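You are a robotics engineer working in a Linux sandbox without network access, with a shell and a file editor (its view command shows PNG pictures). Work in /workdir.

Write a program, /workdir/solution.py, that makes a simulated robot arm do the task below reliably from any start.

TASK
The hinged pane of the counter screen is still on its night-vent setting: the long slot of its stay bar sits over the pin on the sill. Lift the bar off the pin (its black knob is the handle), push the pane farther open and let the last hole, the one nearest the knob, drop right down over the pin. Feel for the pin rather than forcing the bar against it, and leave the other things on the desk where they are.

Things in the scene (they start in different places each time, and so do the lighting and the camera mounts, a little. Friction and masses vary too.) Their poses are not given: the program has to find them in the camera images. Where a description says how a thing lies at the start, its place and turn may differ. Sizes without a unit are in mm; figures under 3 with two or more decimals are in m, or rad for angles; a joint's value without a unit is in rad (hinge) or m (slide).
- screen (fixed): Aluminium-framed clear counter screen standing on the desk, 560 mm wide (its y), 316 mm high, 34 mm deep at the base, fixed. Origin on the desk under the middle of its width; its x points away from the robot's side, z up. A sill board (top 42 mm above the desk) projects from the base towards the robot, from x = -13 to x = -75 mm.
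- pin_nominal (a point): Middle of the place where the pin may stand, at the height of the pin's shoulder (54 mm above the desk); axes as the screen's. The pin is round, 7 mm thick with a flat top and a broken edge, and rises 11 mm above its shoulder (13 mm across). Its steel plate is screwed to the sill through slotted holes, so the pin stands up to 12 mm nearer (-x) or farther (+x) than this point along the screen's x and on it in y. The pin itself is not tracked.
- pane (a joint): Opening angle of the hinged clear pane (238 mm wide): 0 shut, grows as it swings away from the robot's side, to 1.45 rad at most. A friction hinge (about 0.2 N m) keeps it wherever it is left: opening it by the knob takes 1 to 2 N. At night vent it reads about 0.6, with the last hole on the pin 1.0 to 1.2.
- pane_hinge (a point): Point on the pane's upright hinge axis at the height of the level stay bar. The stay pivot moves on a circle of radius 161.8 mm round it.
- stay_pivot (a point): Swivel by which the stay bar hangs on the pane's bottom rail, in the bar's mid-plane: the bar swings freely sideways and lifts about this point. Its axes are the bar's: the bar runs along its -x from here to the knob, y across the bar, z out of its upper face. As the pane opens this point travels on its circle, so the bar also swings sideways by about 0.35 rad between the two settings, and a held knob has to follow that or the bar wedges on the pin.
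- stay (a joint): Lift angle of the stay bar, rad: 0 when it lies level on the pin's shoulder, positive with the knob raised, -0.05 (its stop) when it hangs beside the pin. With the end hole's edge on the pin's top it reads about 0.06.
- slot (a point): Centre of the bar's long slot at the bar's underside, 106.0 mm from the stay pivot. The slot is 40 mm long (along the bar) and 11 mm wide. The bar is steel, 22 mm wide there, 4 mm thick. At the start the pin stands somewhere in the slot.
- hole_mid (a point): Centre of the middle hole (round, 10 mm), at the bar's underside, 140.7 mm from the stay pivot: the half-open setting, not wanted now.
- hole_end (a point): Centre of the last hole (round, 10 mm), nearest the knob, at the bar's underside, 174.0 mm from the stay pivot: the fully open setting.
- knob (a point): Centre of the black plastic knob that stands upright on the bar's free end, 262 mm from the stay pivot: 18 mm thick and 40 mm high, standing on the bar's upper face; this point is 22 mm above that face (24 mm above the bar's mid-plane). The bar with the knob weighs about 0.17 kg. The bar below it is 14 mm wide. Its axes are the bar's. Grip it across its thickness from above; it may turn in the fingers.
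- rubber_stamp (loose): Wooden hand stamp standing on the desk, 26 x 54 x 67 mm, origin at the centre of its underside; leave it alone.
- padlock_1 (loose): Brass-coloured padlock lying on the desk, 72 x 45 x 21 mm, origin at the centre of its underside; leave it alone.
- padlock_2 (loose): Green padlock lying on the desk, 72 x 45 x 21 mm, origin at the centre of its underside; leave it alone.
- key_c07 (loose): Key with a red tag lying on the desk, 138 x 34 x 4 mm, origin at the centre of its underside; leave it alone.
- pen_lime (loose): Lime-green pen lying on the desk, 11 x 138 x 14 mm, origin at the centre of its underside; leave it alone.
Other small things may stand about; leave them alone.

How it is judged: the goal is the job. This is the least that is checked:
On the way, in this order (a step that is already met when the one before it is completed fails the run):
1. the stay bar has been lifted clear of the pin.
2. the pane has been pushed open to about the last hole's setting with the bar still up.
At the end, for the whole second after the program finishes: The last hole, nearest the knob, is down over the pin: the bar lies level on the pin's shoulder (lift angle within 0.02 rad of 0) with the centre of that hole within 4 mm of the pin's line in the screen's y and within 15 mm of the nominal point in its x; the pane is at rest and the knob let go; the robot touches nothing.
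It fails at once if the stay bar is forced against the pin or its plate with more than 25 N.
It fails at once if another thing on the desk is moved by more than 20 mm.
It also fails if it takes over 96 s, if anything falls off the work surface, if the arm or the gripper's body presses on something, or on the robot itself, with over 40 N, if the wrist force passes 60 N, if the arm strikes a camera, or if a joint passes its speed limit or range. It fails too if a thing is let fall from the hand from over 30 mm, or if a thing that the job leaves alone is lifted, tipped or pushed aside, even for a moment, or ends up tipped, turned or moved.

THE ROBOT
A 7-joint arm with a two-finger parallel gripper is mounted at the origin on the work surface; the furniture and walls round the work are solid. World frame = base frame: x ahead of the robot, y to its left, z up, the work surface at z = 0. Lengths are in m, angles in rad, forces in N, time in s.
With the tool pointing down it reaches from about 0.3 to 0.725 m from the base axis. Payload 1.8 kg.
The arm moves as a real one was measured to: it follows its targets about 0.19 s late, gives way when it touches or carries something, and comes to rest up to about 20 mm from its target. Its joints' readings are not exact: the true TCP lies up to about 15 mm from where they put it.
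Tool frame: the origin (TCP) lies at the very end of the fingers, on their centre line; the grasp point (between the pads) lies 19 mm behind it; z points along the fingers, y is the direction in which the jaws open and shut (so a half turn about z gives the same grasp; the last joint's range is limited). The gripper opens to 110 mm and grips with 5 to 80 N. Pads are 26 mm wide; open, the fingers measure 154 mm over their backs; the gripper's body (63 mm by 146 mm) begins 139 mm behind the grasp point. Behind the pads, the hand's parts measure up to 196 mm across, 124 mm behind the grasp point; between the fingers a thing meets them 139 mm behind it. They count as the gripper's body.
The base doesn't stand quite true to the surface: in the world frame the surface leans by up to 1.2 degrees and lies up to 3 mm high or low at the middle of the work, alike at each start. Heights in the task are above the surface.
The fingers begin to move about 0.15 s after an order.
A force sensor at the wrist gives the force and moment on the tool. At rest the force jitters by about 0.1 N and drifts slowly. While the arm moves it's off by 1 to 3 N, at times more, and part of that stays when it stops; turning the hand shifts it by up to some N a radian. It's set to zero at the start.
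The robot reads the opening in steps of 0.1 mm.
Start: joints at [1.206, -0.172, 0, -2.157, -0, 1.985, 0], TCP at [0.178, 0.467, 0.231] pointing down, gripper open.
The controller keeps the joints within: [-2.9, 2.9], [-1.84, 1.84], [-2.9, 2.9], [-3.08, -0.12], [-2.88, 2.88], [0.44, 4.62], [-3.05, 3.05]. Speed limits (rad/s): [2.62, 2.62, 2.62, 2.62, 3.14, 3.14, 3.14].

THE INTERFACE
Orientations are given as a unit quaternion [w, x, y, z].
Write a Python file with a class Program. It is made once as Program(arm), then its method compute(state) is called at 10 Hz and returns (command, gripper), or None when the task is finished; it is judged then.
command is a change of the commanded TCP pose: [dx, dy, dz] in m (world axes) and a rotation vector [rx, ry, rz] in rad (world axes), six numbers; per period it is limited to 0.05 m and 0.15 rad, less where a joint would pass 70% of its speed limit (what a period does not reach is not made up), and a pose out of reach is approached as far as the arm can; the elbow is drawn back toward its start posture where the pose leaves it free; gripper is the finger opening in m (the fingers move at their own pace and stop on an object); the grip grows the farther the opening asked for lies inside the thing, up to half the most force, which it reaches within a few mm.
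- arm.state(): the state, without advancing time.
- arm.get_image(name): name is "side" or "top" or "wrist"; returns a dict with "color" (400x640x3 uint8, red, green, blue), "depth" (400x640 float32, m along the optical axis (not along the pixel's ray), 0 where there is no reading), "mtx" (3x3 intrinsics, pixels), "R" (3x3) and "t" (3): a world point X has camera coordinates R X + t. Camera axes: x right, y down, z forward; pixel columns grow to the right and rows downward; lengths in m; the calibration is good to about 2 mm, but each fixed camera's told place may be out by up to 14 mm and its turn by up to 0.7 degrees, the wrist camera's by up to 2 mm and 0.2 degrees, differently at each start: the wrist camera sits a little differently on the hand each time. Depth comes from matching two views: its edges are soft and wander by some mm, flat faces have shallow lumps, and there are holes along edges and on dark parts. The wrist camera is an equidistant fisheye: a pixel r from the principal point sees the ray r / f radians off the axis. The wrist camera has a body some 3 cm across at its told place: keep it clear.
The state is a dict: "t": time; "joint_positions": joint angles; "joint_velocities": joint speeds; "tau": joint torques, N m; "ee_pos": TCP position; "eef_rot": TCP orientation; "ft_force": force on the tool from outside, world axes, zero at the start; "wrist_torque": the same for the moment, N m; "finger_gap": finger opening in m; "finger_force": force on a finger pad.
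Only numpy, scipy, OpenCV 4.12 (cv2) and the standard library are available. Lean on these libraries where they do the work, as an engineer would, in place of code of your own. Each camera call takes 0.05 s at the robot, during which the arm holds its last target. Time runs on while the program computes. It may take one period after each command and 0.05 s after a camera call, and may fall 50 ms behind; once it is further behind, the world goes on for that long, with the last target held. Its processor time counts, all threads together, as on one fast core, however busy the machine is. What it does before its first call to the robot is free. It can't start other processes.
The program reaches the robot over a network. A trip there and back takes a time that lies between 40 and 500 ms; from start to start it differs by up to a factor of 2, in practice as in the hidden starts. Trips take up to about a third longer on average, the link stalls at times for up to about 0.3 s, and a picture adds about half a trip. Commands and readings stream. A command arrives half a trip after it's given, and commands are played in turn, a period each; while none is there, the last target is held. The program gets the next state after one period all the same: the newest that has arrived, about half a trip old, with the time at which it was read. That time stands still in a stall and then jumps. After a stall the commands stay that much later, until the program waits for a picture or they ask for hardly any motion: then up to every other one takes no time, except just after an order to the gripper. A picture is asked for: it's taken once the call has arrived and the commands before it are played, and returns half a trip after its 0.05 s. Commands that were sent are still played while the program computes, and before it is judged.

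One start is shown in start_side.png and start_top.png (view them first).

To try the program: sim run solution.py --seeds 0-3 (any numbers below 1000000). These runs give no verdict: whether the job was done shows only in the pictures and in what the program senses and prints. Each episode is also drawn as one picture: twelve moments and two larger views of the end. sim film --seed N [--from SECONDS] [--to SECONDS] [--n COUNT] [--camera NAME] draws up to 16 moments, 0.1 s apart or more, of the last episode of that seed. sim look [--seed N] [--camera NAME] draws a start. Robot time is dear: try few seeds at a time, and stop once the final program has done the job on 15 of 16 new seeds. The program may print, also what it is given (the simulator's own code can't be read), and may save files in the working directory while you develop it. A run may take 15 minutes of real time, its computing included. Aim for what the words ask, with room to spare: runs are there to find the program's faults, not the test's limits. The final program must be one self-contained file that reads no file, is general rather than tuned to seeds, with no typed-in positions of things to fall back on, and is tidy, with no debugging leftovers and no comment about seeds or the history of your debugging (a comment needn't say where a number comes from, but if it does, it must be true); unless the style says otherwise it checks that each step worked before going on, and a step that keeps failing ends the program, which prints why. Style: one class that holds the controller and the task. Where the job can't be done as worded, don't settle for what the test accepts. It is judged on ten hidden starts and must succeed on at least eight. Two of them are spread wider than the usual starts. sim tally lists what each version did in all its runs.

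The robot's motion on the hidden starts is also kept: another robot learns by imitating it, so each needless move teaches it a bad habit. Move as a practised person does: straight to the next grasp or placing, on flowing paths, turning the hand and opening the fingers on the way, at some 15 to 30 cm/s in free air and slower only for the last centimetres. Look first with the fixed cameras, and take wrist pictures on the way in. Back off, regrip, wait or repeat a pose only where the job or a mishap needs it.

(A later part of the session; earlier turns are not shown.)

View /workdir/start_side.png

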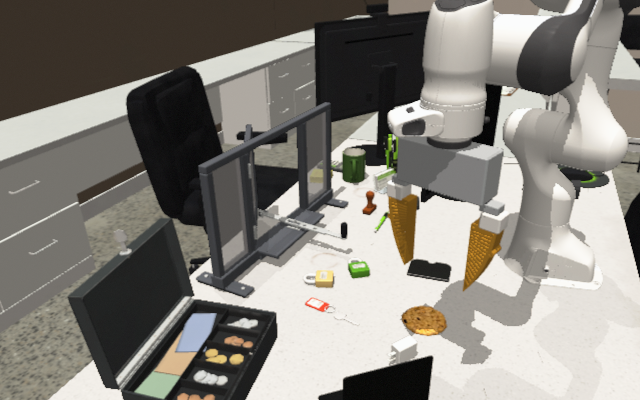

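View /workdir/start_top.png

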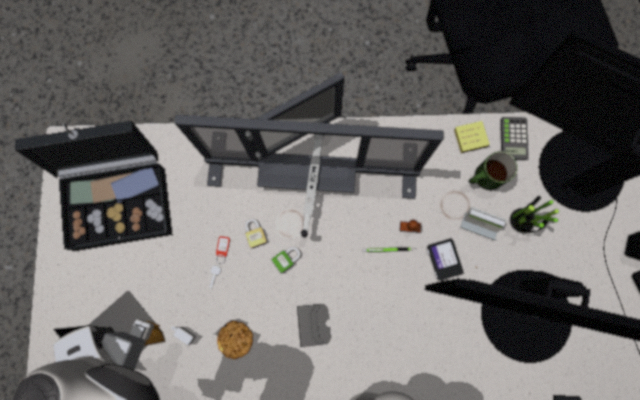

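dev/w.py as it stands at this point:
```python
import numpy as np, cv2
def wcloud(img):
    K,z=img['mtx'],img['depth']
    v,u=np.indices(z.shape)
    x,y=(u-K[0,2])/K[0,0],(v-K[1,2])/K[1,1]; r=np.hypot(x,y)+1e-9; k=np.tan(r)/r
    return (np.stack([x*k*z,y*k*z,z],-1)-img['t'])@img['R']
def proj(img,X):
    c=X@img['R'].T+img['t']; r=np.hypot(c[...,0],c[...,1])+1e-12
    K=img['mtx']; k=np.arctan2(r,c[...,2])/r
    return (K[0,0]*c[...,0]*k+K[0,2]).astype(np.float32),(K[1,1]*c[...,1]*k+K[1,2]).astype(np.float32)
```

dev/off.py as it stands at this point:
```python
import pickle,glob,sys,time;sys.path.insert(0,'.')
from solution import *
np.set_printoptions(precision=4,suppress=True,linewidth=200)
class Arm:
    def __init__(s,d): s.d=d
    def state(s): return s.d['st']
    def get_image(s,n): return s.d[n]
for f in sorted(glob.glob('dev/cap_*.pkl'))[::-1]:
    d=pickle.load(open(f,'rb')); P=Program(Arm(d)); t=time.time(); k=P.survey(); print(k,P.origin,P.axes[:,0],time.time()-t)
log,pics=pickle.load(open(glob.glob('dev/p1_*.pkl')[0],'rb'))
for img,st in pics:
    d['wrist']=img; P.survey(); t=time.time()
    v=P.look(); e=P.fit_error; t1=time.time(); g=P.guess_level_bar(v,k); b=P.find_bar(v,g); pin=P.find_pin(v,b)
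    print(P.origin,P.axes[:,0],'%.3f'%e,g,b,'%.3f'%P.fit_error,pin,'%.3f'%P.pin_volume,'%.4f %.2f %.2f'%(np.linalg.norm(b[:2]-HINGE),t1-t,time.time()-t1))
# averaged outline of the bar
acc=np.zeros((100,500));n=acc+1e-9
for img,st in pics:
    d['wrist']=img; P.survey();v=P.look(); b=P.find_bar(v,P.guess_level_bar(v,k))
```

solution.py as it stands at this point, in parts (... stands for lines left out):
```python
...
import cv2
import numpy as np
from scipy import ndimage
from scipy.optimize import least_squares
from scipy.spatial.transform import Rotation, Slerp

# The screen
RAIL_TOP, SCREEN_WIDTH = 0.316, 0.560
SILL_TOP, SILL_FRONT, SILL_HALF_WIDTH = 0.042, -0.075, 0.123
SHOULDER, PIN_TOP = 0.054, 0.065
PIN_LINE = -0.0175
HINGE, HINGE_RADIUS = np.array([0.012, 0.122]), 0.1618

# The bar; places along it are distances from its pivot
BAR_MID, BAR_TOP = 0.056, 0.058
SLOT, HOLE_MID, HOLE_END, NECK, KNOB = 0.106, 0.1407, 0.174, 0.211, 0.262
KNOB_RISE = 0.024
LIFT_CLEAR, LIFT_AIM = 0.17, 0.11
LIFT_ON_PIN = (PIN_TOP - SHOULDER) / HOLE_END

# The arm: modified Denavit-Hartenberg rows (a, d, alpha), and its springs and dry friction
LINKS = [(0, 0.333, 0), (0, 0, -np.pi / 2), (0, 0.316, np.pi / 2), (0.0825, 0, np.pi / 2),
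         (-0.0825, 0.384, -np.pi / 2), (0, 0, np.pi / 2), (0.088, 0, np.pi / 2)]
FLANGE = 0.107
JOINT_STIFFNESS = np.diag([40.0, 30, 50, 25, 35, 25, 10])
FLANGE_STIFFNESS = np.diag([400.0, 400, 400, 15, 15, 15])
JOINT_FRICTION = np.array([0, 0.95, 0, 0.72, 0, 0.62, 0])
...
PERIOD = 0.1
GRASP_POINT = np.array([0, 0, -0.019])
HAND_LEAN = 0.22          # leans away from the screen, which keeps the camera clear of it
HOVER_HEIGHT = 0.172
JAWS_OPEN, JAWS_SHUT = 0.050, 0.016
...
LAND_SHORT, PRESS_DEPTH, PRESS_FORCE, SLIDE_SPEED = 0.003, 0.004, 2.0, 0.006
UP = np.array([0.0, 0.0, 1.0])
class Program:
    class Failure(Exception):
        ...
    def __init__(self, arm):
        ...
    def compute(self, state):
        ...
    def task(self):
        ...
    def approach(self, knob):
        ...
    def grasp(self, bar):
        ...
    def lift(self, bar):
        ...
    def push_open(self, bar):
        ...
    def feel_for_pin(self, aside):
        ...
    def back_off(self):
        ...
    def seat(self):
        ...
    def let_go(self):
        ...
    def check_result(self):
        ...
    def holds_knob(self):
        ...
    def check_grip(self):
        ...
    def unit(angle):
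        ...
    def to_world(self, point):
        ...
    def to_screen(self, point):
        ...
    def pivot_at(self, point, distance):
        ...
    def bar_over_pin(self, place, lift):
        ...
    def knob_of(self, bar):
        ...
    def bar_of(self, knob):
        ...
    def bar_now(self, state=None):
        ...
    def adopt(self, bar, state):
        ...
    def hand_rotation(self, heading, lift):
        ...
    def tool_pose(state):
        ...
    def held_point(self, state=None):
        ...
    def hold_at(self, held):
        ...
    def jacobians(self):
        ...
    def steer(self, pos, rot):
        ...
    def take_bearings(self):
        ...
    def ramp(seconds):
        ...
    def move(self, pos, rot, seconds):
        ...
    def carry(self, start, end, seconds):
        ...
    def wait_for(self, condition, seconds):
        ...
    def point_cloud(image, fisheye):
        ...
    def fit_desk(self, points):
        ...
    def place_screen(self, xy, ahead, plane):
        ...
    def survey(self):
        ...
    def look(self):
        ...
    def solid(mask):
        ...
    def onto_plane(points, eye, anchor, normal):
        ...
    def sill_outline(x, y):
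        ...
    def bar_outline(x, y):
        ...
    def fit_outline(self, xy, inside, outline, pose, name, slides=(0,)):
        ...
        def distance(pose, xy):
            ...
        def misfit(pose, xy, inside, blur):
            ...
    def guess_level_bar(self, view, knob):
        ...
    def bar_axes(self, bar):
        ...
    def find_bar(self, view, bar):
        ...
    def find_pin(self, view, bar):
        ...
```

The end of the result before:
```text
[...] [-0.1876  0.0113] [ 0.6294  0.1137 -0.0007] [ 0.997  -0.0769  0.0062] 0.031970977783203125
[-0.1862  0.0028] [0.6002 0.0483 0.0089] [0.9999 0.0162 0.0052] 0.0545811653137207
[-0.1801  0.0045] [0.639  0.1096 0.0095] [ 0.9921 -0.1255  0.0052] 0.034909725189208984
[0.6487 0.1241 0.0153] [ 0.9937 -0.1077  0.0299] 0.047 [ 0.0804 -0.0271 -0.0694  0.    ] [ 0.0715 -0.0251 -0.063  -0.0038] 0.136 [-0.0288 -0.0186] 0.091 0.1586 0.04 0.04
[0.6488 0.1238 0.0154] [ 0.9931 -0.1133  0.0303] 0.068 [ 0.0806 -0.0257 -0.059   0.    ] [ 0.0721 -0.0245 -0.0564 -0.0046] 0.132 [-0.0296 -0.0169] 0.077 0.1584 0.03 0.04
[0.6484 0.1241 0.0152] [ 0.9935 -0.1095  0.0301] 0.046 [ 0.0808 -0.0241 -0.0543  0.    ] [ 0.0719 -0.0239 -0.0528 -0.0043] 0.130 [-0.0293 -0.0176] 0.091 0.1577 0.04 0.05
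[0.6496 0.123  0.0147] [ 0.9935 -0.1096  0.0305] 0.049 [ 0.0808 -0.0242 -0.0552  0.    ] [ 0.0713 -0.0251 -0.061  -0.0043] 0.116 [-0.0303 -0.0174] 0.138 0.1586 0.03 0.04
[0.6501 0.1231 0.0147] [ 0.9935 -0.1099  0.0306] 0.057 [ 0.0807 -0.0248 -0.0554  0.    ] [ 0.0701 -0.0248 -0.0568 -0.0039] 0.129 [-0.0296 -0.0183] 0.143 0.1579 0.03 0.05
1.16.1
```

```bash
cd /workdir; cat > dev/draw.py <<'E'
import sys;sys.path[:0]=['.','dev']
from solution import *
from w import proj
def bar_view(P,img,v,b,res=.0002):
    r,s=np.meshgrid(np.arange(.06,.28,res),np.arange(.02,-.02,-res),indexing='ij')
    W=P.to_world(np.dstack([-r,s,r*0+.002])@P.bar_axes(b).T+[*b[:2],BAR_MID]); u,w=proj(img,W)
    c=cv2.convertScaleAbs(cv2.remap(img['color'][...,::-1],u,w,cv2.INTER_CUBIC),alpha=1.3)
    loc=((v['points']-[*b[:2],BAR_MID])@P.bar_axes(b))[...,2].astype(np.float32)
    h=cv2.remap(loc,u,w,cv2.INTER_NEAREST); hc=cv2.applyColorMap(np.clip(np.nan_to_num((h+.02)/.032*255),0,255).astype(np.uint8),cv2.COLORMAP_TURBO)
    e=(np.abs(P.bar_outline(-r,s))<res/2)&((np.indices(r.shape).sum(0)//3)%2==0); c[e]=(0,0,255); hc[e]=0
    if P.pin is not None:
        q=P.onto_plane(np.array([[*P.pin,PIN_TOP]]),v['eye'],np.r_[b[:2],BAR_MID]+.002*P.bar_axes(b)[:,2],P.bar_axes(b)[:,2])[0]
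        q=(q-[*b[:2],BAR_MID])@P.bar_axes(b)
        for im in(c,hc): cv2.circle(im,(int((.02-q[1])/res),int((-q[0]-.06)/res)),int(.0035/res),(0,255,0))
    return np.hstack([c,hc])
def sill_view(P,img,res=.00025):
    x,y=np.meshgrid(np.arange(-.01,-.09,-res),np.arange(.14,-.14,-res),indexing='ij')
    u,w=proj(img,P.to_world(np.dstack([x,y,x*0+SILL_TOP])))
    c=cv2.convertScaleAbs(cv2.remap(img['color'][...,::-1],u,w,cv2.INTER_CUBIC),alpha=1.3)
    c[(np.abs(P.sill_outline(x,y))<res/1.9)&((np.indices(x.shape).sum(0)//6)%3==0)]=(0,0,255)
    return c
E
cat > dev/off.py <<'E'
import pickle,glob,sys,time;sys.path[:0]=['.','dev']
from draw import *
class Arm:
    def __init__(s,d): s.d=d
    def state(s): return s.d['st']
    def get_image(s,n): return s.d[n]
d=pickle.load(open(sorted(glob.glob('dev/cap_*.pkl'))[0],'rb')); P=Program(Arm(d)); k=P.survey()
log,pics=pickle.load(open(glob.glob('dev/p1_*.pkl')[0],'rb'))
o=[];o2=[]
for img,st in pics[:4]:
    d['wrist']=img; P.survey();v=P.look(); b=P.find_bar(v,P.guess_level_bar(v,k)); P.pin=P.find_pin(v,b)
    o.append(bar_view(P,img,v,b)); o2.append(sill_view(P,img))
cv2.imwrite('dev/a.png',np.hstack(o));cv2.imwrite('dev/b.png',np.vstack(o2))
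E
python3 dev/off.py
```

View /workdir/dev/a.png

View /workdir/dev/b.png

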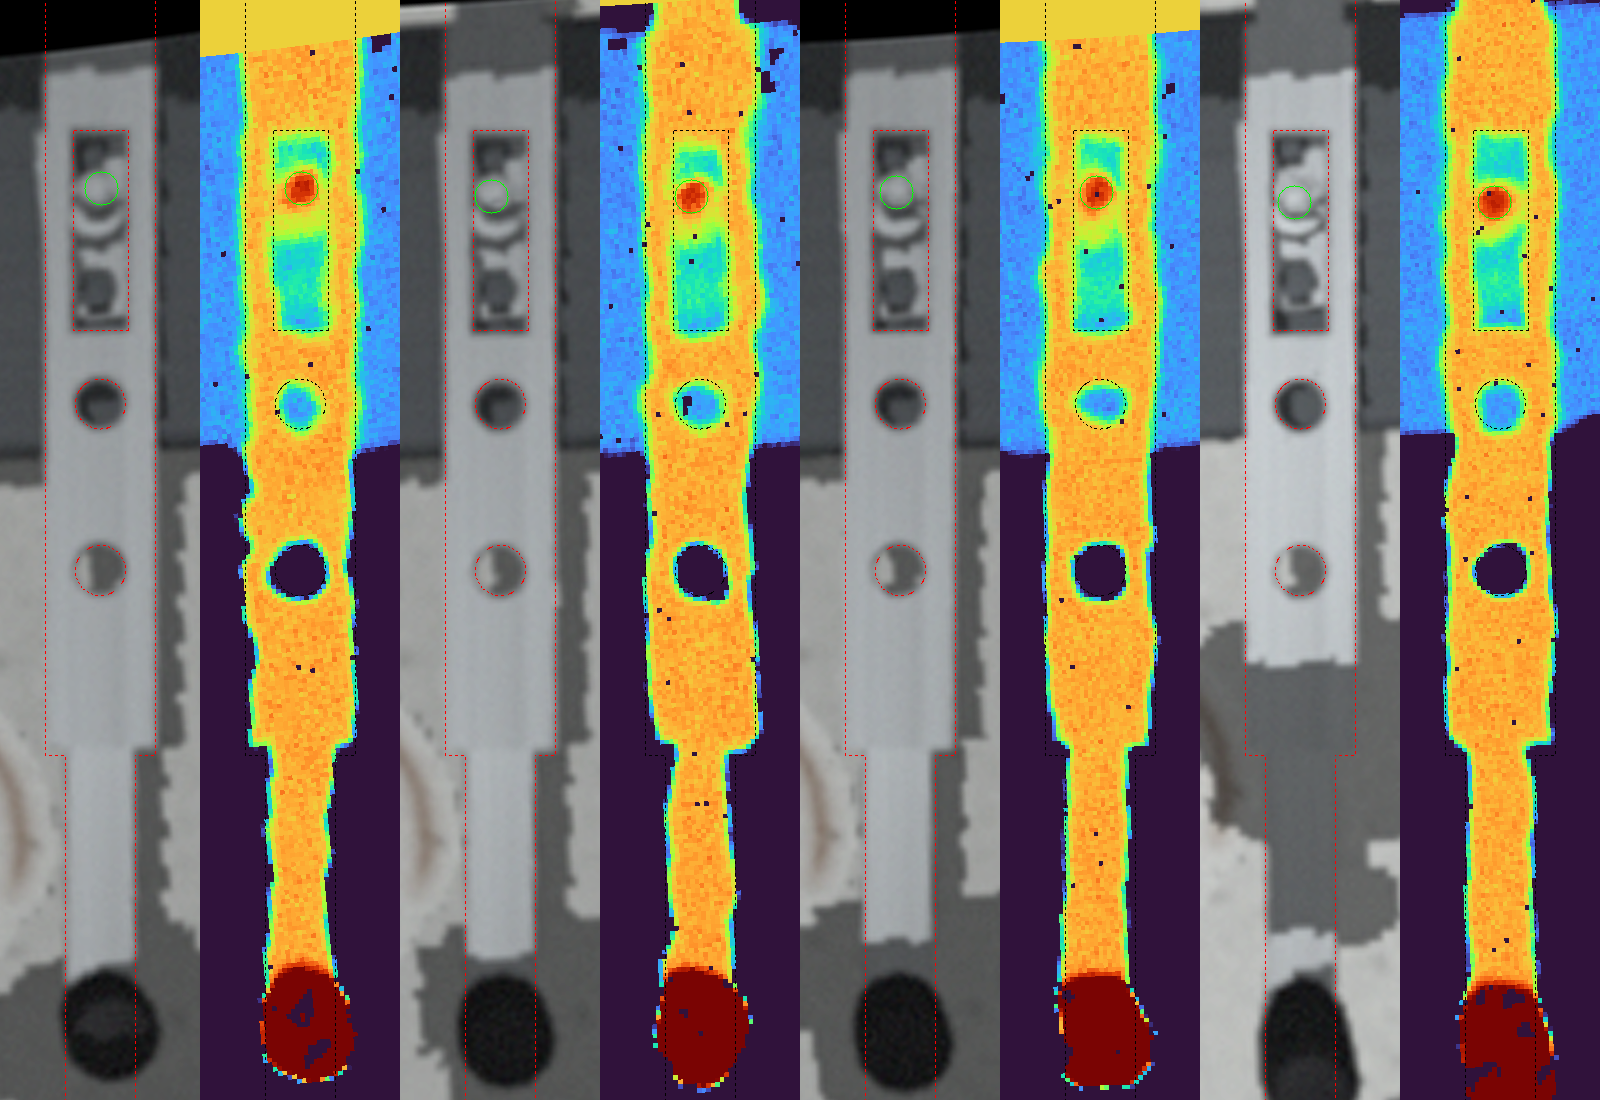

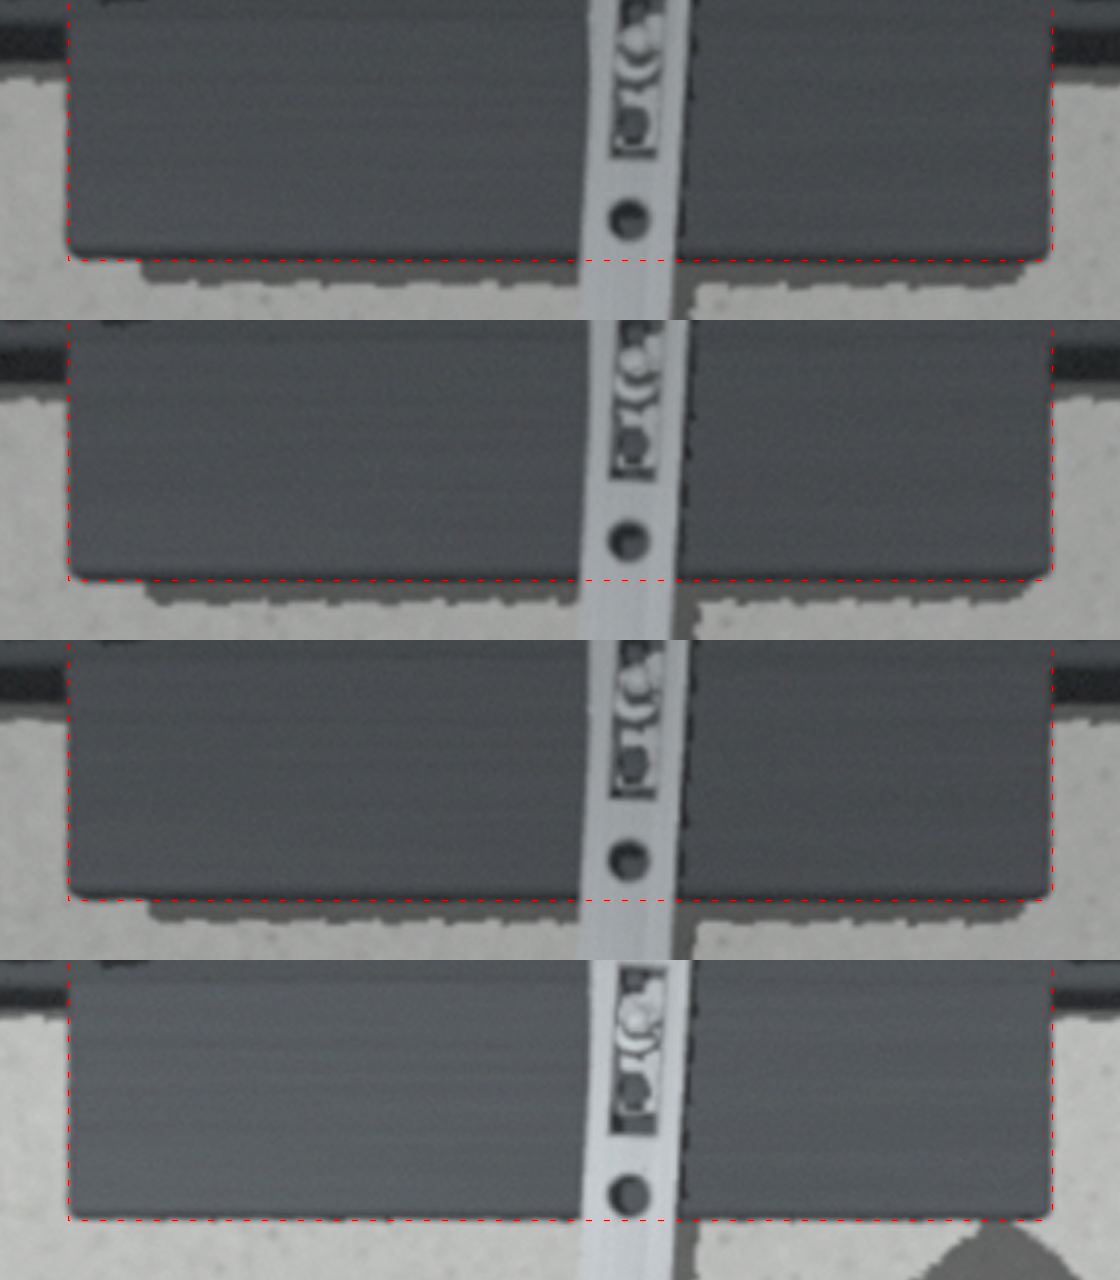

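```bash
cd /workdir; sed -i 's/0.174, 0.211, 0.262/0.174, 0.210, 0.262/; s/np.array(\[0.012, 0.122\])/np.array([0.012, 0.126])/' solution.py
cat > dev/tail.py <<'E'

import pickle as _pk, os as _os
_Base=Program
class Program(_Base):
    def __init__(s,arm):
        s.log=[];s.pics=[];s.phase='';s.ev=[]
        class A:
            def state(_): return arm.state()
            def get_image(_,n):
                im=arm.get_image(n); s.pics.append(dict(name=n,img=im,st=arm.state())); return im
        super().__init__(A())
    def find_bar(s,view,bar):
        b=super().find_bar(view,bar)
        s.pics[-1].update(bar=b,guess=bar,origin=s.origin,axes=s.axes,err=getattr(s,'fit_error',0))
        return b
    def compute(s,st):
        r=super().compute(st)
        g=s.steps.gi_yieldfrom
        s.log.append(dict(st=st,ph=g.__name__ if g is not None else '',goal=s.goal_pos,grot=s.goal_rot.as_quat(),sent=s.sent_pos,srot=s.sent_rot.as_quat(),held=s.held,trim=s.trim.copy(),slip=s.slip,origin=s.origin,axes=s.axes,pin=s.pin,hinge=s.hinge,jaws=s.jaws))
        if r is None:
            f='/workdir/dev/runs/%d_%d.pkl'%(len(_os.listdir('/workdir/dev/runs')),_os.getpid())
            _pk.dump((s.log,s.pics),open(f,'wb')); print(f)
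        return r
E
mkdir -p dev/runs; cat > dev/go.sh <<'E'
cd /workdir; cat solution.py dev/tail.py > dev/logged.py; sim run dev/logged.py --seeds $1
E
cat > dev/show.py <<'E'
import pickle,sys;sys.path[:0]=['.','dev']
from draw import *
np.set_printoptions(precision=1,suppress=True,linewidth=220,floatmode='fixed')
def load(f):
    log,pics=pickle.load(open(f,'rb')); P=Program.__new__(Program); return log,pics,P
def setl(P,l):
    P.origin,P.axes,P.pin,P.hinge,P.held,P.state=l['origin'],l['axes'],l['pin'],l['hinge'],l['held'],l['st']
def f3(v): return ' '.join('%6.1f'%x for x in v)
if __name__=='__main__':
  log,pics,P=load(sys.argv[1]); skip=sys.argv[2].split(',') if len(sys.argv)>2 else ['approach']
  for l in log:
    if l['pin'] is None or l['ph'] in skip: continue
    setl(P,l); st=l['st']
    aim=P.bar_over_pin(HOLE_END,0); A=P.axes@Rotation.from_euler('z',aim[2]).as_matrix(); K=P.to_world(P.knob_of(aim))
    b=P.bar_now(); d=(b[:2]-P.pin); u=P.unit(b[2])
    print('%5.2f %-8s goal %s | at %s | d %6.1f side %5.1f lift %.3f | F %s | gap %.1f %.0f | s %s'%(st['t'],l['ph'][:8],f3((l['goal']-K)@A*1e3),f3((P.held_point()-K)@A*1e3),d@u*1e3,(u[0]*d[1]-u[1]*d[0])*1e3,b[3],f3(st['ft_force']@A),st['finger_gap']*1e3,st['finger_force'],l['slip'][[1,3,5]]))
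  o=[]
  for p in pics:
    if 'bar' not in p: continue
    P.origin,P.axes=p['origin'],p['axes']; w,e=P.point_cloud(p['img'],True)
    print(p['st']['t'],'bar',p['bar']*1e3,'guess',p['guess']*1e3,'err %.2f'%p['err'],'origin',p['origin']*1e3)
    o.append(bar_view(P,p['img'],dict(points=P.to_screen(w),eye=P.to_screen(e)),p['bar']))
  print('pin',P.pin*1e3,'hinge',P.hinge*1e3,'held',P.held*1e3)
  cv2.imwrite('dev/a.png',np.hstack(o[:5]))
  ims=[p['img']['color'][...,::-1] for p in pics[:4]]; ims+=[ims[0]*0]*(4-len(ims))
  cv2.imwrite('dev/b.png',np.vstack([np.hstack(ims[:2]),np.hstack(ims[2:])]))
E
bash dev/go.sh 0; python3 dev/show.py $(ls -t dev/runs/*|head -1)
```

```text
seed 0: ran (14.24 s, 0.23 s of it while the program computed)
  peaks (forces smoothed over 0.04 s; joint_speed as a share of its limit): {'wrist_N': 6.75, 'joint_speed': 0.18}
  printed:
    Done: the last hole is over the pin (2.1 mm off, lift -0.002).
    /workdir/dev/runs/0_1236.pkl
seed 0 drawn, picture: /workdir/pics/film_6_0.png
1 run
 3.46 grasp    goal  -65.3   50.5   73.8 | at  -65.3   50.6   75.6 | d   82.2 side  -4.8 lift 0.297 | F    5.3   -8.1    1.6 | gap 50.0 0 | s [ 1.0 -1.0  1.0]
 3.56 grasp    goal  -65.1   50.3   68.9 | at  -65.1   50.6   75.8 | d   82.3 side  -4.7 lift 0.298 | F    5.2   -8.2    1.6 | gap 50.0 0 | s [ 1.0 -1.0  1.0]
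 3.66 grasp    goal  -65.0   50.0   61.5 | at  -65.0   50.6   75.9 | d   82.3 side  -4.7 lift 0.298 | F    5.2   -8.3    1.4 | gap 50.0 0 | s [ 1.0 -1.0  1.0]
 3.76 grasp    goal  -64.8   49.6   52.5 | at  -65.0   50.7   75.9 | d   82.3 side  -4.7 lift 0.298 | F    5.2   -8.3    1.4 | gap 50.0 0 | s [ 1.0 -1.0  1.0]
 3.86 grasp    goal  -64.7   49.3   42.4 | at  -65.0   50.8   75.9 | d   82.2 side  -4.7 lift 0.298 | F    5.2   -8.3    1.5 | gap 50.0 0 | s [ 1.0 -1.0  1.0]
 3.96 grasp    goal  -64.7   49.1   31.9 | at  -64.8   50.9   76.0 | d   82.3 side  -4.6 lift 0.299 | F    5.1   -8.2    1.6 | gap 50.0 0 | s [ 1.0 -1.0  1.0]
 4.06 grasp    goal  -64.8   49.0   21.8 | at  -63.7   50.8   75.6 | d   83.7 side  -4.2 lift 0.297 | F    5.2   -8.1    2.2 | gap 50.0 0 | s [ 1.0 -1.0  1.0]
 4.16 grasp    goal  -64.9   48.9   12.8 | at  -61.9   50.7   72.8 | d   86.4 side  -3.3 lift 0.285 | F    5.5   -9.0    2.1 | gap 50.0 0 | s [ 1.0 -1.0  1.0]
 4.26 grasp    goal  -65.0   48.8    5.5 | at  -60.8   50.6   66.5 | d   89.9 side  -2.4 lift 0.260 | F    6.0   -9.0    2.3 | gap 50.0 0 | s [ 1.0 -1.0  1.0]
 4.36 grasp    goal  -65.2   48.8    0.6 | at  -60.5   50.1   57.5 | d   93.4 side  -1.5 lift 0.224 | F    5.3   -8.5    1.2 | gap 50.0 0 | s [ 1.0 -1.0  1.0]
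 4.46 grasp    goal  -65.2   48.9   -1.2 | at  -60.5   49.6   47.1 | d   96.8 side  -0.8 lift 0.182 | F    6.0   -8.4    1.4 | gap 50.0 0 | s [ 1.0 -1.0  1.0]
 4.56 grasp    goal  -65.2   48.9   -1.2 | at  -60.7   49.0   36.3 | d   99.5 side  -0.3 lift 0.140 | F    5.9   -8.0    1.1 | gap 50.0 0 | s [ 1.0 -1.0  1.0]
 4.66 grasp    goal  -65.2   48.9   -1.2 | at  -60.9   48.6   25.9 | d  101.7 side   0.1 lift 0.099 | F    5.5   -9.0    1.3 | gap 50.0 0 | s [ 1.0 -1.0  1.0]
 4.76 grasp    goal  -65.2   48.9   -1.2 | at  -61.2   48.2   16.6 | d  103.1 side   0.4 lift 0.064 | F    5.3   -9.1    1.3 | gap 50.0 0 | s [ 1.0 -1.0  1.0]
 4.86 grasp    goal  -65.2   48.9   -1.2 | at  -61.5   48.0    9.0 | d  104.0 side   0.5 lift 0.034 | F    5.5   -9.1    1.0 | gap 50.0 0 | s [ 1.0 -1.0  1.0]
 4.96 grasp    goal  -65.2   48.9   -1.2 | at  -61.8   47.9    3.8 | d  104.4 side   0.5 lift 0.015 | F    5.3   -8.6    1.1 | gap 50.0 0 | s [ 1.0 -1.0  1.0]
 5.06 grasp    goal  -65.2   48.9   -1.2 | at  -61.8   47.9    1.3 | d  104.6 side   0.6 lift 0.005 | F    5.4   -8.9    1.1 | gap 43.1 0 | s [ 1.0 -1.0  1.0]
 5.16 grasp    goal  -65.2   48.9   -1.2 | at  -61.6   47.9    1.0 | d  104.9 side   0.7 lift 0.004 | F    5.0   -9.0    1.6 | gap 20.2 0 | s [ 1.0 -1.0  1.0]
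 5.26 grasp    goal  -68.9   50.1   -3.6 | at  -65.1   49.3   -1.2 | d  101.3 side  -0.2 lift -0.005 | F    5.1   -8.9    1.6 | gap 16.5 4 | s [ 1.0 -1.0  1.0]
 5.36 lift     goal  -64.9   49.2    0.4 | at  -65.1   49.3   -1.2 | d  101.3 side  -0.2 lift -0.004 | F    5.0   -8.6    1.9 | gap 16.1 6 | s [ 0.2 -0.2  0.2]
 5.46 lift     goal  -64.5   49.1    4.6 | at  -65.1   49.3   -1.2 | d  101.3 side  -0.2 lift -0.004 | F    4.9   -8.8    1.7 | gap 16.1 6 | s [-0.6  0.6 -0.6]
 5.56 lift     goal  -63.8   48.9   10.7 | at  -65.1   49.2   -1.2 | d  101.3 side  -0.2 lift -0.004 | F    5.1   -8.6    1.7 | gap 16.1 6 | s [-1.0  1.0 -1.0]
 5.66 lift     goal  -62.8   48.6   17.8 | at  -65.1   49.2   -1.2 | d  101.3 side  -0.2 lift -0.004 | F    5.1   -8.5    1.6 | gap 16.1 6 | s [-1.0  1.0 -1.0]
 5.76 lift     goal  -61.6   48.2   25.3 | at  -65.1   49.2   -1.2 | d  101.3 side  -0.2 lift -0.004 | F    5.0   -8.5    1.5 | gap 16.1 6 | s [-1.0  1.0 -1.0]
 5.86 lift     goal  -60.2   47.7   32.4 | at  -65.1   49.2   -1.1 | d  101.3 side  -0.2 lift -0.004 | F    4.8   -8.2    1.6 | gap 16.1 6 | s [-1.0  1.0 -1.0]
 5.96 lift     goal  -58.9   47.3   38.4 | at  -65.1   48.9   -0.6 | d  101.3 side  -0.3 lift -0.002 | F    5.6   -8.8   -0.0 | gap 16.1 6 | s [-1.0  1.0 -1.0]
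 6.06 lift     goal  -57.9   47.0   42.5 | at  -65.0   47.6    2.7 | d  101.5 side  -0.8 lift 0.010 | F    5.7   -8.7   -0.2 | gap 16.1 6 | s [-1.0  1.0 -1.0]
 6.16 lift     goal  -57.5   46.8   44.0 | at  -64.3   46.2    9.3 | d  101.8 side  -1.1 lift 0.036 | F    5.2   -8.7    0.2 | gap 16.1 6 | s [-1.0  1.0 -1.0]
 6.26 lift     goal  -57.5   46.8   44.0 | at  -62.9   45.7   17.8 | d  102.1 side  -1.1 lift 0.068 | F    5.0   -9.1    0.1 | gap 16.1 6 | s [-1.0  1.0 -1.0]
 6.36 lift     goal  -57.5   46.8   44.0 | at  -61.1   45.1   26.6 | d  102.4 side  -1.0 lift 0.102 | F    5.8   -9.0   -0.1 | gap 16.1 6 | s [-1.0  1.0 -1.0]
 6.46 push_ope goal  -56.9   46.1   43.8 | at  -59.3   44.2   35.1 | d  102.6 side  -1.1 lift 0.135 | F    6.3   -9.2   -0.7 | gap 16.1 6 | s [-0.2  1.0 -0.2]
 6.56 push_ope goal  -55.1   43.9   43.2 | at  -57.4   43.4   42.8 | d  102.8 side  -1.1 lift 0.165 | F    6.1   -9.9   -0.7 | gap 16.1 6 | s [0.6 1.0 0.6]
 6.66 push_ope goal  -52.2   40.7   42.4 | at  -55.8   43.0   48.4 | d  102.9 side  -1.1 lift 0.187 | F    7.6   -9.2   -0.4 | gap 16.1 6 | s [1.0 1.0 1.0]
 6.76 push_ope goal  -48.4   36.6   41.3 | at  -55.0   42.9   51.1 | d  102.8 side  -1.0 lift 0.198 | F    6.9   -9.2   -0.6 | gap 16.1 6 | s [1.0 1.0 1.0]
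 6.86 push_ope goal  -43.8   32.1   40.0 | at  -55.2   43.0   51.2 | d  102.6 side  -1.0 lift 0.199 | F    6.5   -9.0   -0.9 | gap 16.1 6 | s [1.0 1.0 1.0]
 6.96 push_ope goal  -38.5   27.3   38.6 | at  -55.6   43.1   50.0 | d  102.5 side  -1.1 lift 0.194 | F    6.2   -9.0   -0.8 | gap 16.1 6 | s [1.0 1.0 1.0]
 7.06 push_ope goal  -32.7   22.6   37.1 | at  -56.1   42.9   47.9 | d  102.7 side  -1.1 lift 0.186 | F    4.3   -8.4   -0.1 | gap 16.1 6 | s [1.0 1.0 1.0]
 7.16 push_ope goal  -26.7   18.2   35.6 | at  -56.7   42.3   45.1 | d  103.2 side  -1.4 lift 0.174 | F    4.0   -7.5    0.5 | gap 16.1 6 | s [1.0 1.0 1.0]
 7.26 push_ope goal  -20.8   14.1   34.0 | at  -56.0   40.2   42.8 | d  105.0 side  -1.6 lift 0.165 | F    3.5   -7.6   -0.5 | gap 16.1 6 | s [1.0 1.0 1.0]
 7.36 push_ope goal  -15.2   10.5   32.6 | at  -53.2   36.8   41.4 | d  109.0 side  -1.5 lift 0.160 | F    3.6   -7.8    0.1 | gap 16.1 6 | s [1.0 1.0 1.0]
 7.46 push_ope goal  -10.1    7.4   31.3 | at  -48.8   32.5   40.4 | d  114.5 side  -1.4 lift 0.156 | F    3.6   -7.2    0.0 | gap 16.1 6 | s [1.0 1.0 1.0]
 7.56 push_ope goal   -5.9    5.0   30.2 | at  -43.6   27.5   39.3 | d  120.9 side  -1.4 lift 0.152 | F    3.9   -7.3   -0.1 | gap 16.1 6 | s [1.0 1.0 1.0]
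 7.66 push_ope goal   -2.6    3.1   29.4 | at  -38.1   22.5   38.0 | d  127.6 side  -1.4 lift 0.147 | F    3.5   -7.5    0.0 | gap 16.1 6 | s [1.0 1.0 1.0]
 7.76 push_ope goal   -0.5    1.9   28.8 | at  -32.4   17.9   36.4 | d  134.3 side  -1.4 lift 0.140 | F    3.6   -6.9    0.4 | gap 16.1 6 | s [1.0 1.0 1.0]
 7.86 push_ope goal    0.2    1.5   28.6 | at  -26.8   13.8   34.8 | d  140.9 side  -1.4 lift 0.134 | F    4.1   -7.2    0.7 | gap 16.1 6 | s [1.0 1.0 1.0]
 7.96 feel_for goal   -5.5   10.1   30.8 | at  -26.4   20.3   35.4 | d  140.2 side   2.4 lift 0.137 | F    3.1   -7.0    0.1 | gap 16.1 6 | s [1.0 1.0 1.0]
 8.61 feel_for goal   -9.7    8.6   29.6 | at  -10.0    8.9   30.2 | d  159.1 side   1.8 lift 0.116 | F    3.4   -6.7    0.2 | gap 16.1 6 | s [1.0 0.2 1.0]
 8.71 feel_for goal   -8.9    7.8   28.0 | at   -9.9    8.9   30.3 | d  159.1 side   1.8 lift 0.116 | F    3.5   -6.6    0.2 | gap 16.1 6 | s [ 1.0 -0.6  1.0]
 8.81 feel_for goal   -7.7    6.6   25.6 | at   -9.9    8.9   30.3 | d  159.1 side   1.8 lift 0.116 | F    3.5   -6.5    0.3 | gap 16.1 6 | s [ 1.0 -1.0  1.0]
 8.91 feel_for goal   -6.4    5.3   22.8 | at   -9.9    8.9   30.3 | d  159.1 side   1.8 lift 0.116 | F    3.4   -6.6    0.3 | gap 16.1 6 | s [ 1.0 -1.0  1.0]
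 9.01 feel_for goal   -4.9    3.8   19.9 | at   -9.9    8.9   30.3 | d  159.1 side   1.8 lift 0.116 | F    3.4   -6.4    0.2 | gap 16.1 6 | s [ 1.0 -1.0  1.0]
 9.11 feel_for goal   -3.6    2.4   17.1 | at   -9.8    8.8   30.3 | d  159.3 side   1.8 lift 0.116 | F    3.0   -6.5    0.3 | gap 16.1 6 | s [ 1.0 -1.0  1.0]
 9.21 feel_for goal   -2.4    1.2   14.7 | at   -9.0    8.1   30.1 | d  160.1 side   1.6 lift 0.116 | F    3.0   -6.6    0.4 | gap 16.1 6 | s [ 1.0 -1.0  1.0]
 9.31 feel_for goal   -1.6    0.4   13.1 | at   -8.0    7.1   28.9 | d  161.5 side   1.3 lift 0.111 | F    3.3   -6.6    0.6 | gap 16.1 6 | s [ 1.0 -1.0  1.0]
 9.41 feel_for goal   -1.3    0.1   12.5 | at   -7.2    5.7   26.4 | d  162.8 side   0.8 lift 0.102 | F    3.1   -6.3    0.8 | gap 16.1 6 | s [ 1.0 -1.0  1.0]
 9.51 feel_for goal   -0.7   -0.1   12.3 | at   -6.3    4.0   23.3 | d  164.4 side   0.2 lift 0.089 | F    3.2   -6.3    0.1 | gap 16.1 6 | s [ 1.0 -0.2  1.0]
 9.61 feel_for goal   -0.1   -0.2   12.1 | at   -5.2    2.4   20.0 | d  166.1 side  -0.4 lift 0.077 | F    3.6   -6.7    0.9 | gap 16.1 6 | s [1.0 0.6 1.0]
 9.71 feel_for goal    0.5   -0.2   11.8 | at   -4.1    0.9   16.9 | d  167.8 side  -0.9 lift 0.065 | F    3.1   -6.4    0.1 | gap 16.1 6 | s [1.0 1.0 1.0]
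 9.81 feel_for goal    1.1   -0.2   11.6 | at   -3.0   -0.2   14.3 | d  169.3 side  -1.3 lift 0.055 | F    3.2   -6.5    0.4 | gap 16.1 6 | s [1.0 1.0 1.0]
 9.91 seat     goal    1.0   -0.2   10.9 | at   -2.3   -1.0   12.6 | d  170.2 side  -1.6 lift 0.048 | F    3.2   -6.2    0.4 | gap 16.1 6 | s [0.4 0.2 1.0]
10.01 seat     goal    0.9   -0.2    8.9 | at   -1.9   -1.4   11.8 | d  170.8 side  -1.7 lift 0.045 | F    2.8   -6.1    0.8 | gap 16.1 6 | s [-0.4 -0.6  1.0]
10.11 seat     goal    0.6   -0.1    6.3 | at   -1.9   -1.2   11.7 | d  170.8 side  -1.6 lift 0.045 | F    2.8   -6.0    0.9 | gap 16.1 6 | s [-1.0 -1.0  1.0]
10.21 seat     goal    0.4   -0.1    3.4 | at   -1.7   -1.1   11.8 | d  171.0 side  -1.5 lift 0.045 | F    2.8   -6.0    0.6 | gap 16.1 6 | s [-1.0 -1.0  1.0]
10.31 seat     goal    0.2   -0.0    0.7 | at   -1.4   -1.1   11.7 | d  171.3 side  -1.4 lift 0.045 | F    2.5   -6.3    1.0 | gap 16.1 6 | s [-1.0 -1.0  1.0]
10.41 seat     goal    0.0    0.0   -1.2 | at   -1.3   -1.1   11.7 | d  171.4 side  -1.3 lift 0.045 | F    2.1   -6.0    0.9 | gap 16.1 6 | s [-1.0 -1.0  1.0]
10.51 seat     goal   -0.1    0.0   -2.0 | at   -1.1   -1.0   11.3 | d  171.6 side  -1.2 lift 0.043 | F    1.7   -5.9    2.3 | gap 16.1 6 | s [-1.0 -1.0  1.0]
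10.61 seat     goal   -0.1    0.0   -2.3 | at   -1.2   -0.5    9.3 | d  171.8 side  -0.9 lift 0.035 | F    1.5   -6.1    2.3 | gap 16.1 6 | s [-0.4 -1.0  1.0]
10.71 seat     goal   -0.1    0.0   -2.6 | at   -1.6   -0.1    6.0 | d  171.8 side  -0.6 lift 0.023 | F    1.8   -6.1    2.2 | gap 16.1 6 | s [ 0.2 -1.0  1.0]
10.81 let_go   goal   -0.1    0.0   -2.6 | at   -2.0    0.1    2.5 | d  171.7 side  -0.5 lift 0.009 | F    1.6   -6.1    1.8 | gap 16.1 6 | s [ 0.2 -1.0  1.0]
10.91 let_go   goal   -0.1    0.0   -2.6 | at   -2.2    0.2   -0.3 | d  171.9 side  -0.4 lift -0.001 | F    0.7   -6.0    6.6 | gap 16.1 6 | s [ 0.2 -1.0  1.0]
11.01 let_go   goal   -0.1    0.0   -2.6 | at   -2.2    0.2   -0.0 | d  171.8 side  -0.4 lift -0.000 | F    1.9   -5.8    2.7 | gap 16.1 6 | s [ 0.2 -1.0  1.0]
11.11 let_go   goal   -0.1    0.0   -2.6 | at   -2.1    0.2   -0.3 | d  171.9 side  -0.4 lift -0.001 | F    0.5   -5.9    5.3 | gap 16.1 6 | s [ 0.2 -1.0  1.0]
11.21 let_go   goal   -0.1    0.0   -2.6 | at   -2.1    0.2   -0.4 | d  171.9 side  -0.3 lift -0.001 | F    0.1   -5.8    6.0 | gap 16.1 6 | s [ 0.2 -1.0  1.0]
11.31 let_go   goal   -0.1    0.0   -2.6 | at   -1.4    0.2   -0.1 | d  172.6 side  -0.2 lift -0.000 | F    4.6   -6.3    1.1 | gap 22.9 0 | s [ 0.2 -1.0  1.0]
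11.41 let_go   goal   -0.7    0.0    0.3 | at    1.6   -0.1    1.2 | d  175.5 side   0.3 lift 0.005 | F    5.2   -6.5    1.5 | gap 45.8 0 | s [-0.6 -1.0  0.2]
11.51 let_go   goal   -2.5    0.0    8.1 | at    2.7   -0.4    1.8 | d  176.6 side   0.3 lift 0.007 | F    5.1   -6.2    1.3 | gap 49.5 0 | s [-1.0 -1.0 -0.6]
11.61 let_go   goal   -4.9    0.0   19.0 | at    3.0   -0.6    1.9 | d  176.8 side   0.3 lift 0.007 | F    4.9   -6.1    1.6 | gap 49.9 0 | s [-1.0 -1.0 -1.0]
11.71 let_go   goal   -7.7    0.0   31.6 | at    3.0   -0.6    1.9 | d  176.9 side   0.3 lift 0.007 | F    5.0   -6.1    1.7 | gap 50.0 0 | s [-1.0 -1.0 -1.0]
11.81 let_go   goal  -10.5    0.0   44.1 | at    3.0   -0.5    1.9 | d  176.9 side   0.3 lift 0.007 | F    5.0   -6.1    1.6 | gap 50.0 0 | s [-1.0 -1.0 -1.0]
11.91 let_go   goal  -13.0    0.0   55.0 | at    3.1   -0.5    1.9 | d  176.9 side   0.4 lift 0.007 | F    5.1   -6.1    1.6 | gap 50.0 0 | s [-1.0 -1.0 -1.0]
12.01 let_go   goal  -14.7    0.0   62.8 | at    3.5   -0.4    3.2 | d  177.2 side   0.5 lift 0.012 | F    5.2   -6.5    0.6 | gap 50.0 0 | s [-1.0 -1.0 -1.0]
12.11 let_go   goal  -15.3    0.0   65.7 | at    2.5   -0.4    7.7 | d  175.6 side   0.1 lift 0.029 | F    5.3   -6.3    0.9 | gap 50.0 0 | s [-1.0 -1.0 -1.0]
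12.21          goal  -15.0    0.1   65.4 | at    0.6   -0.2   16.3 | d  172.6 side  -0.5 lift 0.063 | F    5.0   -6.6    1.2 | gap 50.0 0 | s [-1.0 -1.0 -1.0]
3.3083 bar [ 71.2 -26.0 -63.4  -4.6] guess [ 80.3 -28.3 -70.4   0.0] err 0.15 origin [648.6 125.5  15.5]
8.4583 bar [124.6  19.2 227.3 116.1] guess [130.8  16.2 214.6 112.3] err 0.08 origin [649.9 121.8  14.1]
12.7083 bar [137.2  37.0 323.3  -2.4] guess [136.4  33.2 300.3   0.0] err 0.12 origin [649.4 121.7  14.3]
pin [-29.8 -18.3] hinge [  7.2 130.6] held [ -9.4  -1.1 -19.0]
```

View /workdir/dev/a.png

View /workdir/dev/b.png

View /workdir/pics/film_6_0.png

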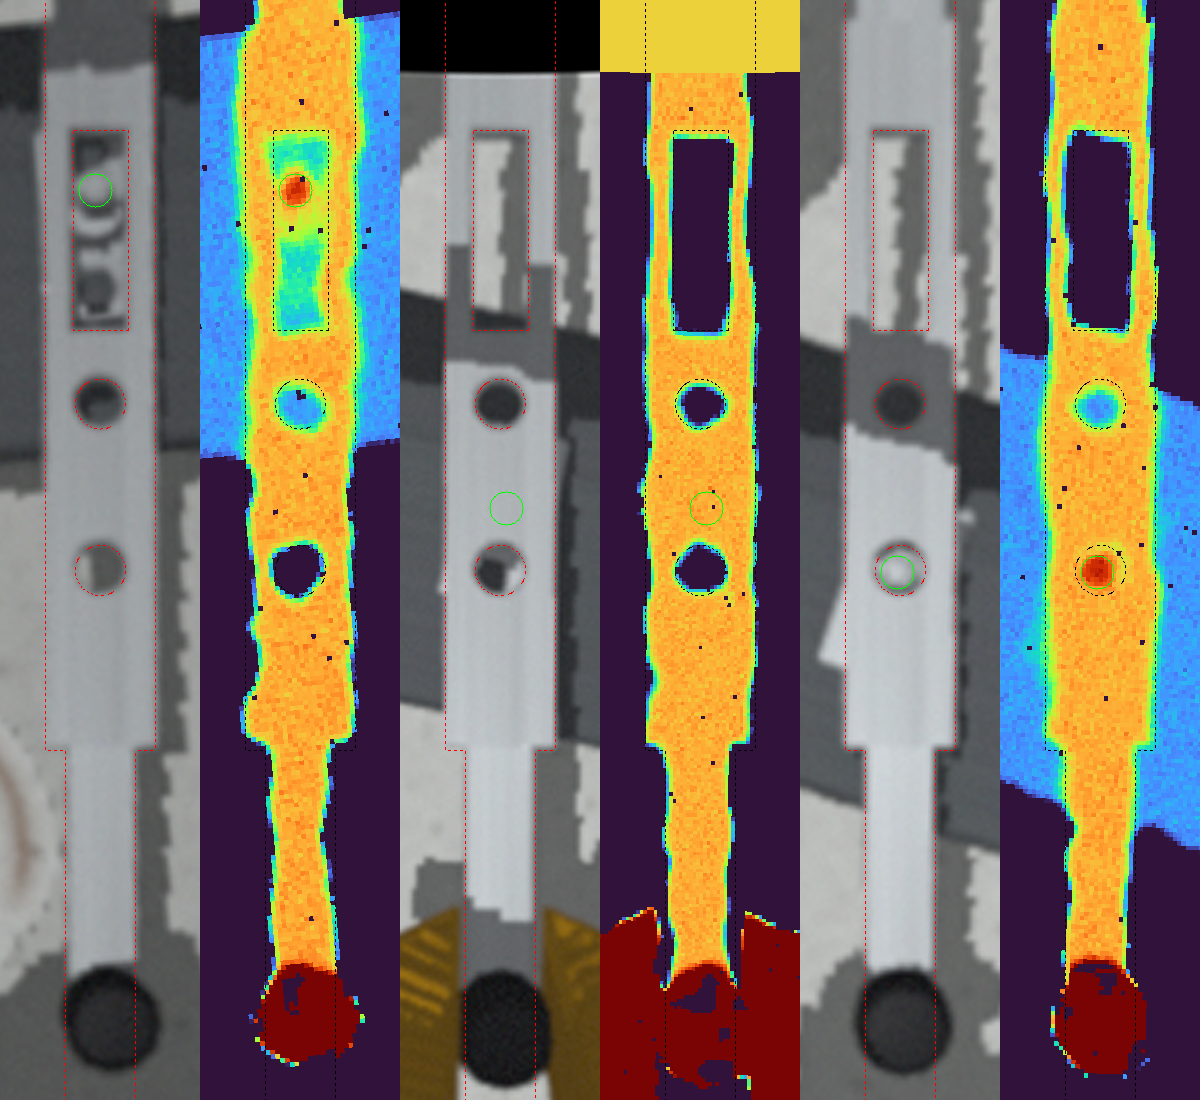

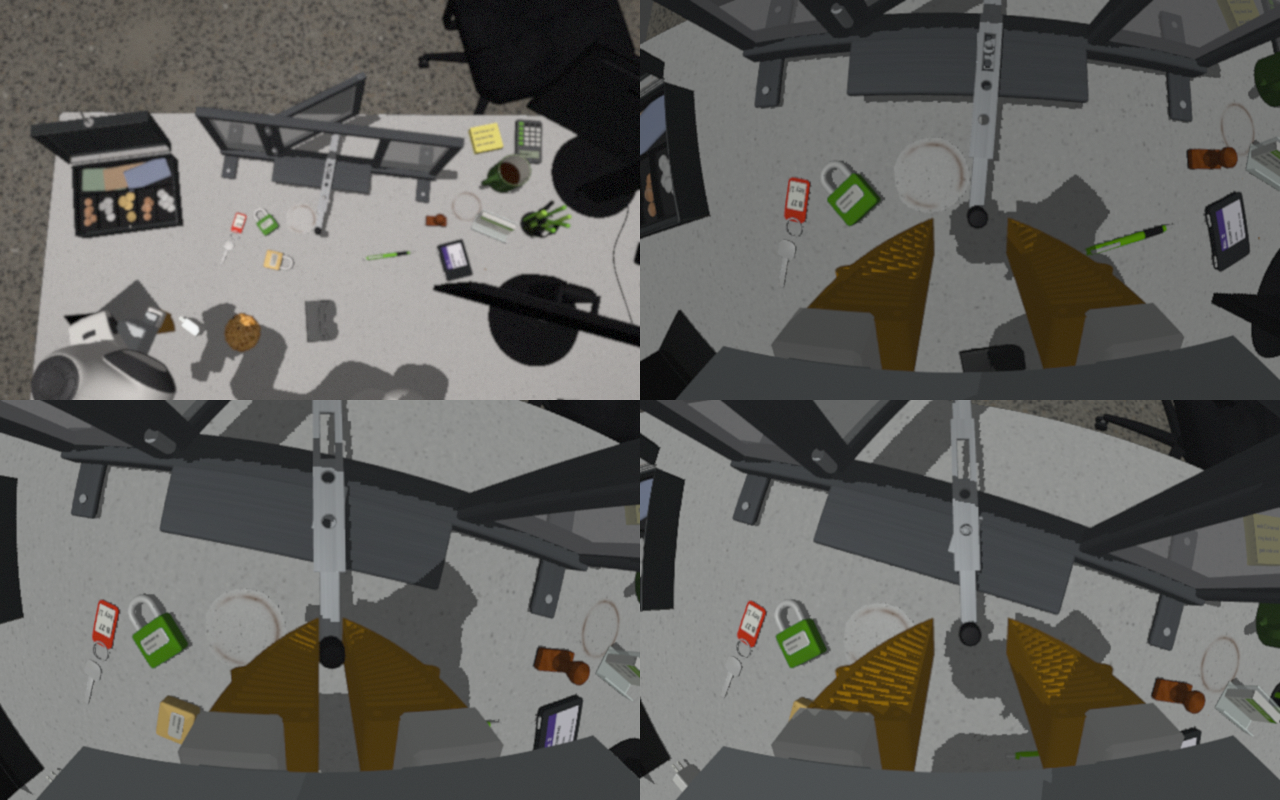

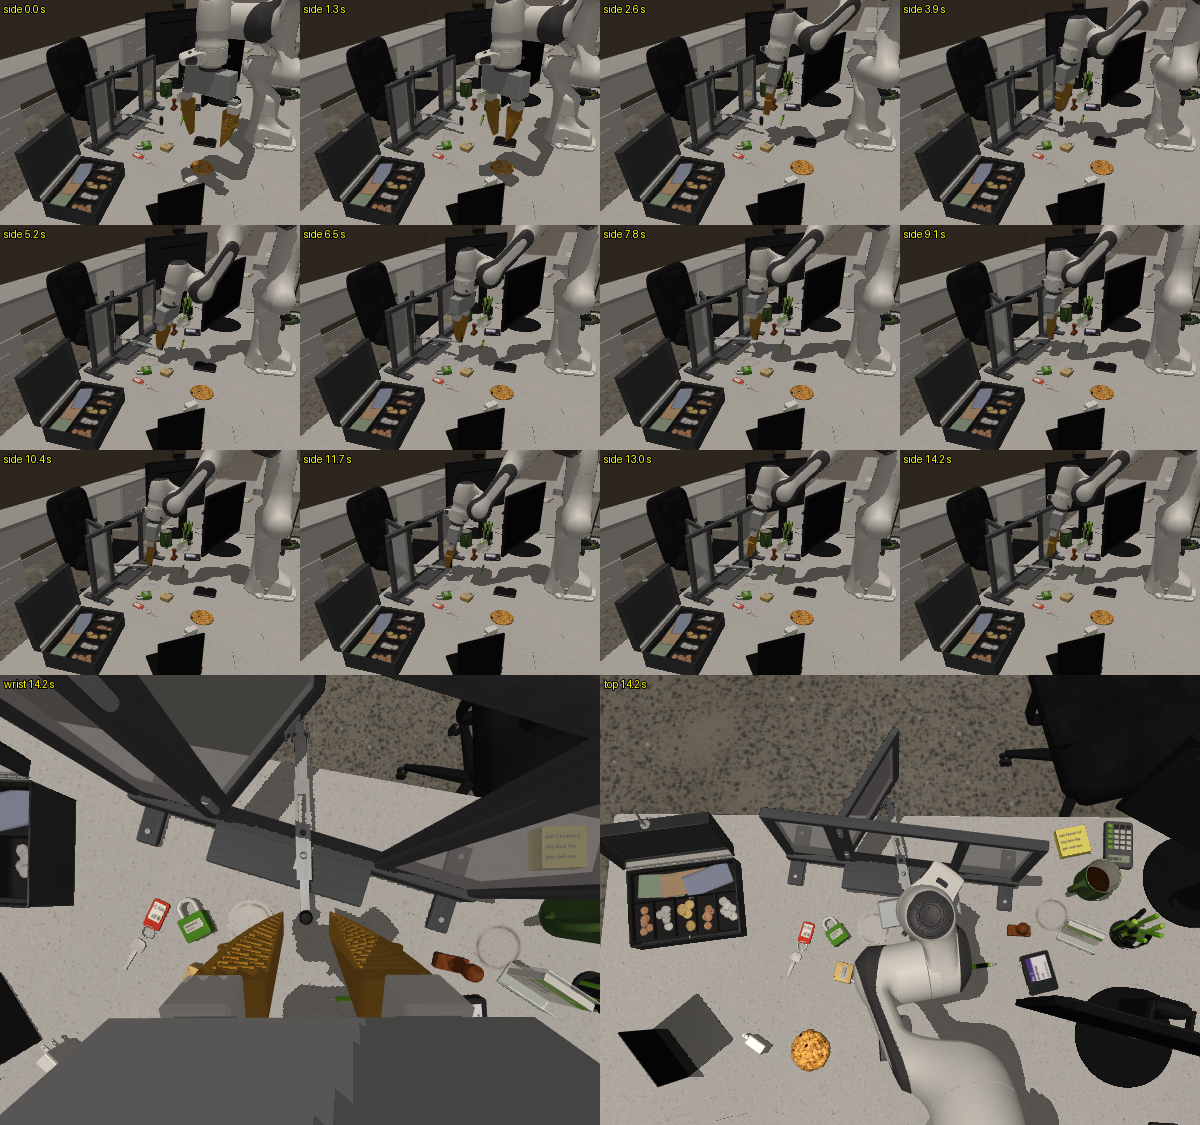

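```bash
cd /workdir; cat > dev/v8.py <<'E'
import sys;sys.path[:0]=['.','dev']
from show import *
log,pics,P=load(sys.argv[1])
np.set_printoptions(precision=4)
for p in pics[1:]:
    pos,rot=P.tool_pose(p['st']); w=p['img']
    print(p['st']['t'],rot.inv().apply(-w['R'].T@w['t']-pos)*1e3,Rotation.from_matrix(rot.as_matrix().T@w['R'].T).as_rotvec(),p['st']['joint_velocities'],w.keys())
import glob
for f in glob.glob('dev/cap_*'):
    d=pickle.load(open(f,'rb'));pos,rot=P.tool_pose(d['st']); w=d['wrist']
    print(rot.inv().apply(-w['R'].T@w['t']-pos)*1e3,Rotation.from_matrix(rot.as_matrix().T@w['R'].T).as_rotvec())
E
python3 dev/v8.py dev/runs/0_*
```

```text
3.3083 [  71.9992  -12.6301 -225.5337] [-0.1836 -0.1876  1.5351] [-0.0217  0.0382 -0.0015  0.0285 -0.0024  0.0085  0.0276] dict_keys(['color', 'depth', 'mtx', 'R', 't'])
8.4583 [  75.7283   -7.1258 -221.9132] [-0.1868 -0.1892  1.5755] [-0.0098  0.0220  0.0004  0.0214  0.0016  0.0035 -0.0435] dict_keys(['color', 'depth', 'mtx', 'R', 't'])
12.7083 [  78.8569   -6.0140 -206.0776] [-0.1895 -0.1891  1.5614] [-0.0026 -0.0721  0.0043 -0.0022  0.0006 -0.0618  0.0009] dict_keys(['color', 'depth', 'mtx', 'R', 't'])
[  78.5275   -5.9738 -220.6742] [-0.1854 -0.1861  1.5619]
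[  78.5318   -5.9787 -220.6764] [-0.1854 -0.1861  1.5618]
[  78.5297   -5.9808 -220.6817] [-0.1854 -0.1861  1.5618]
[  78.5293   -5.9809 -220.6778] [-0.1854 -0.1861  1.5618]
```

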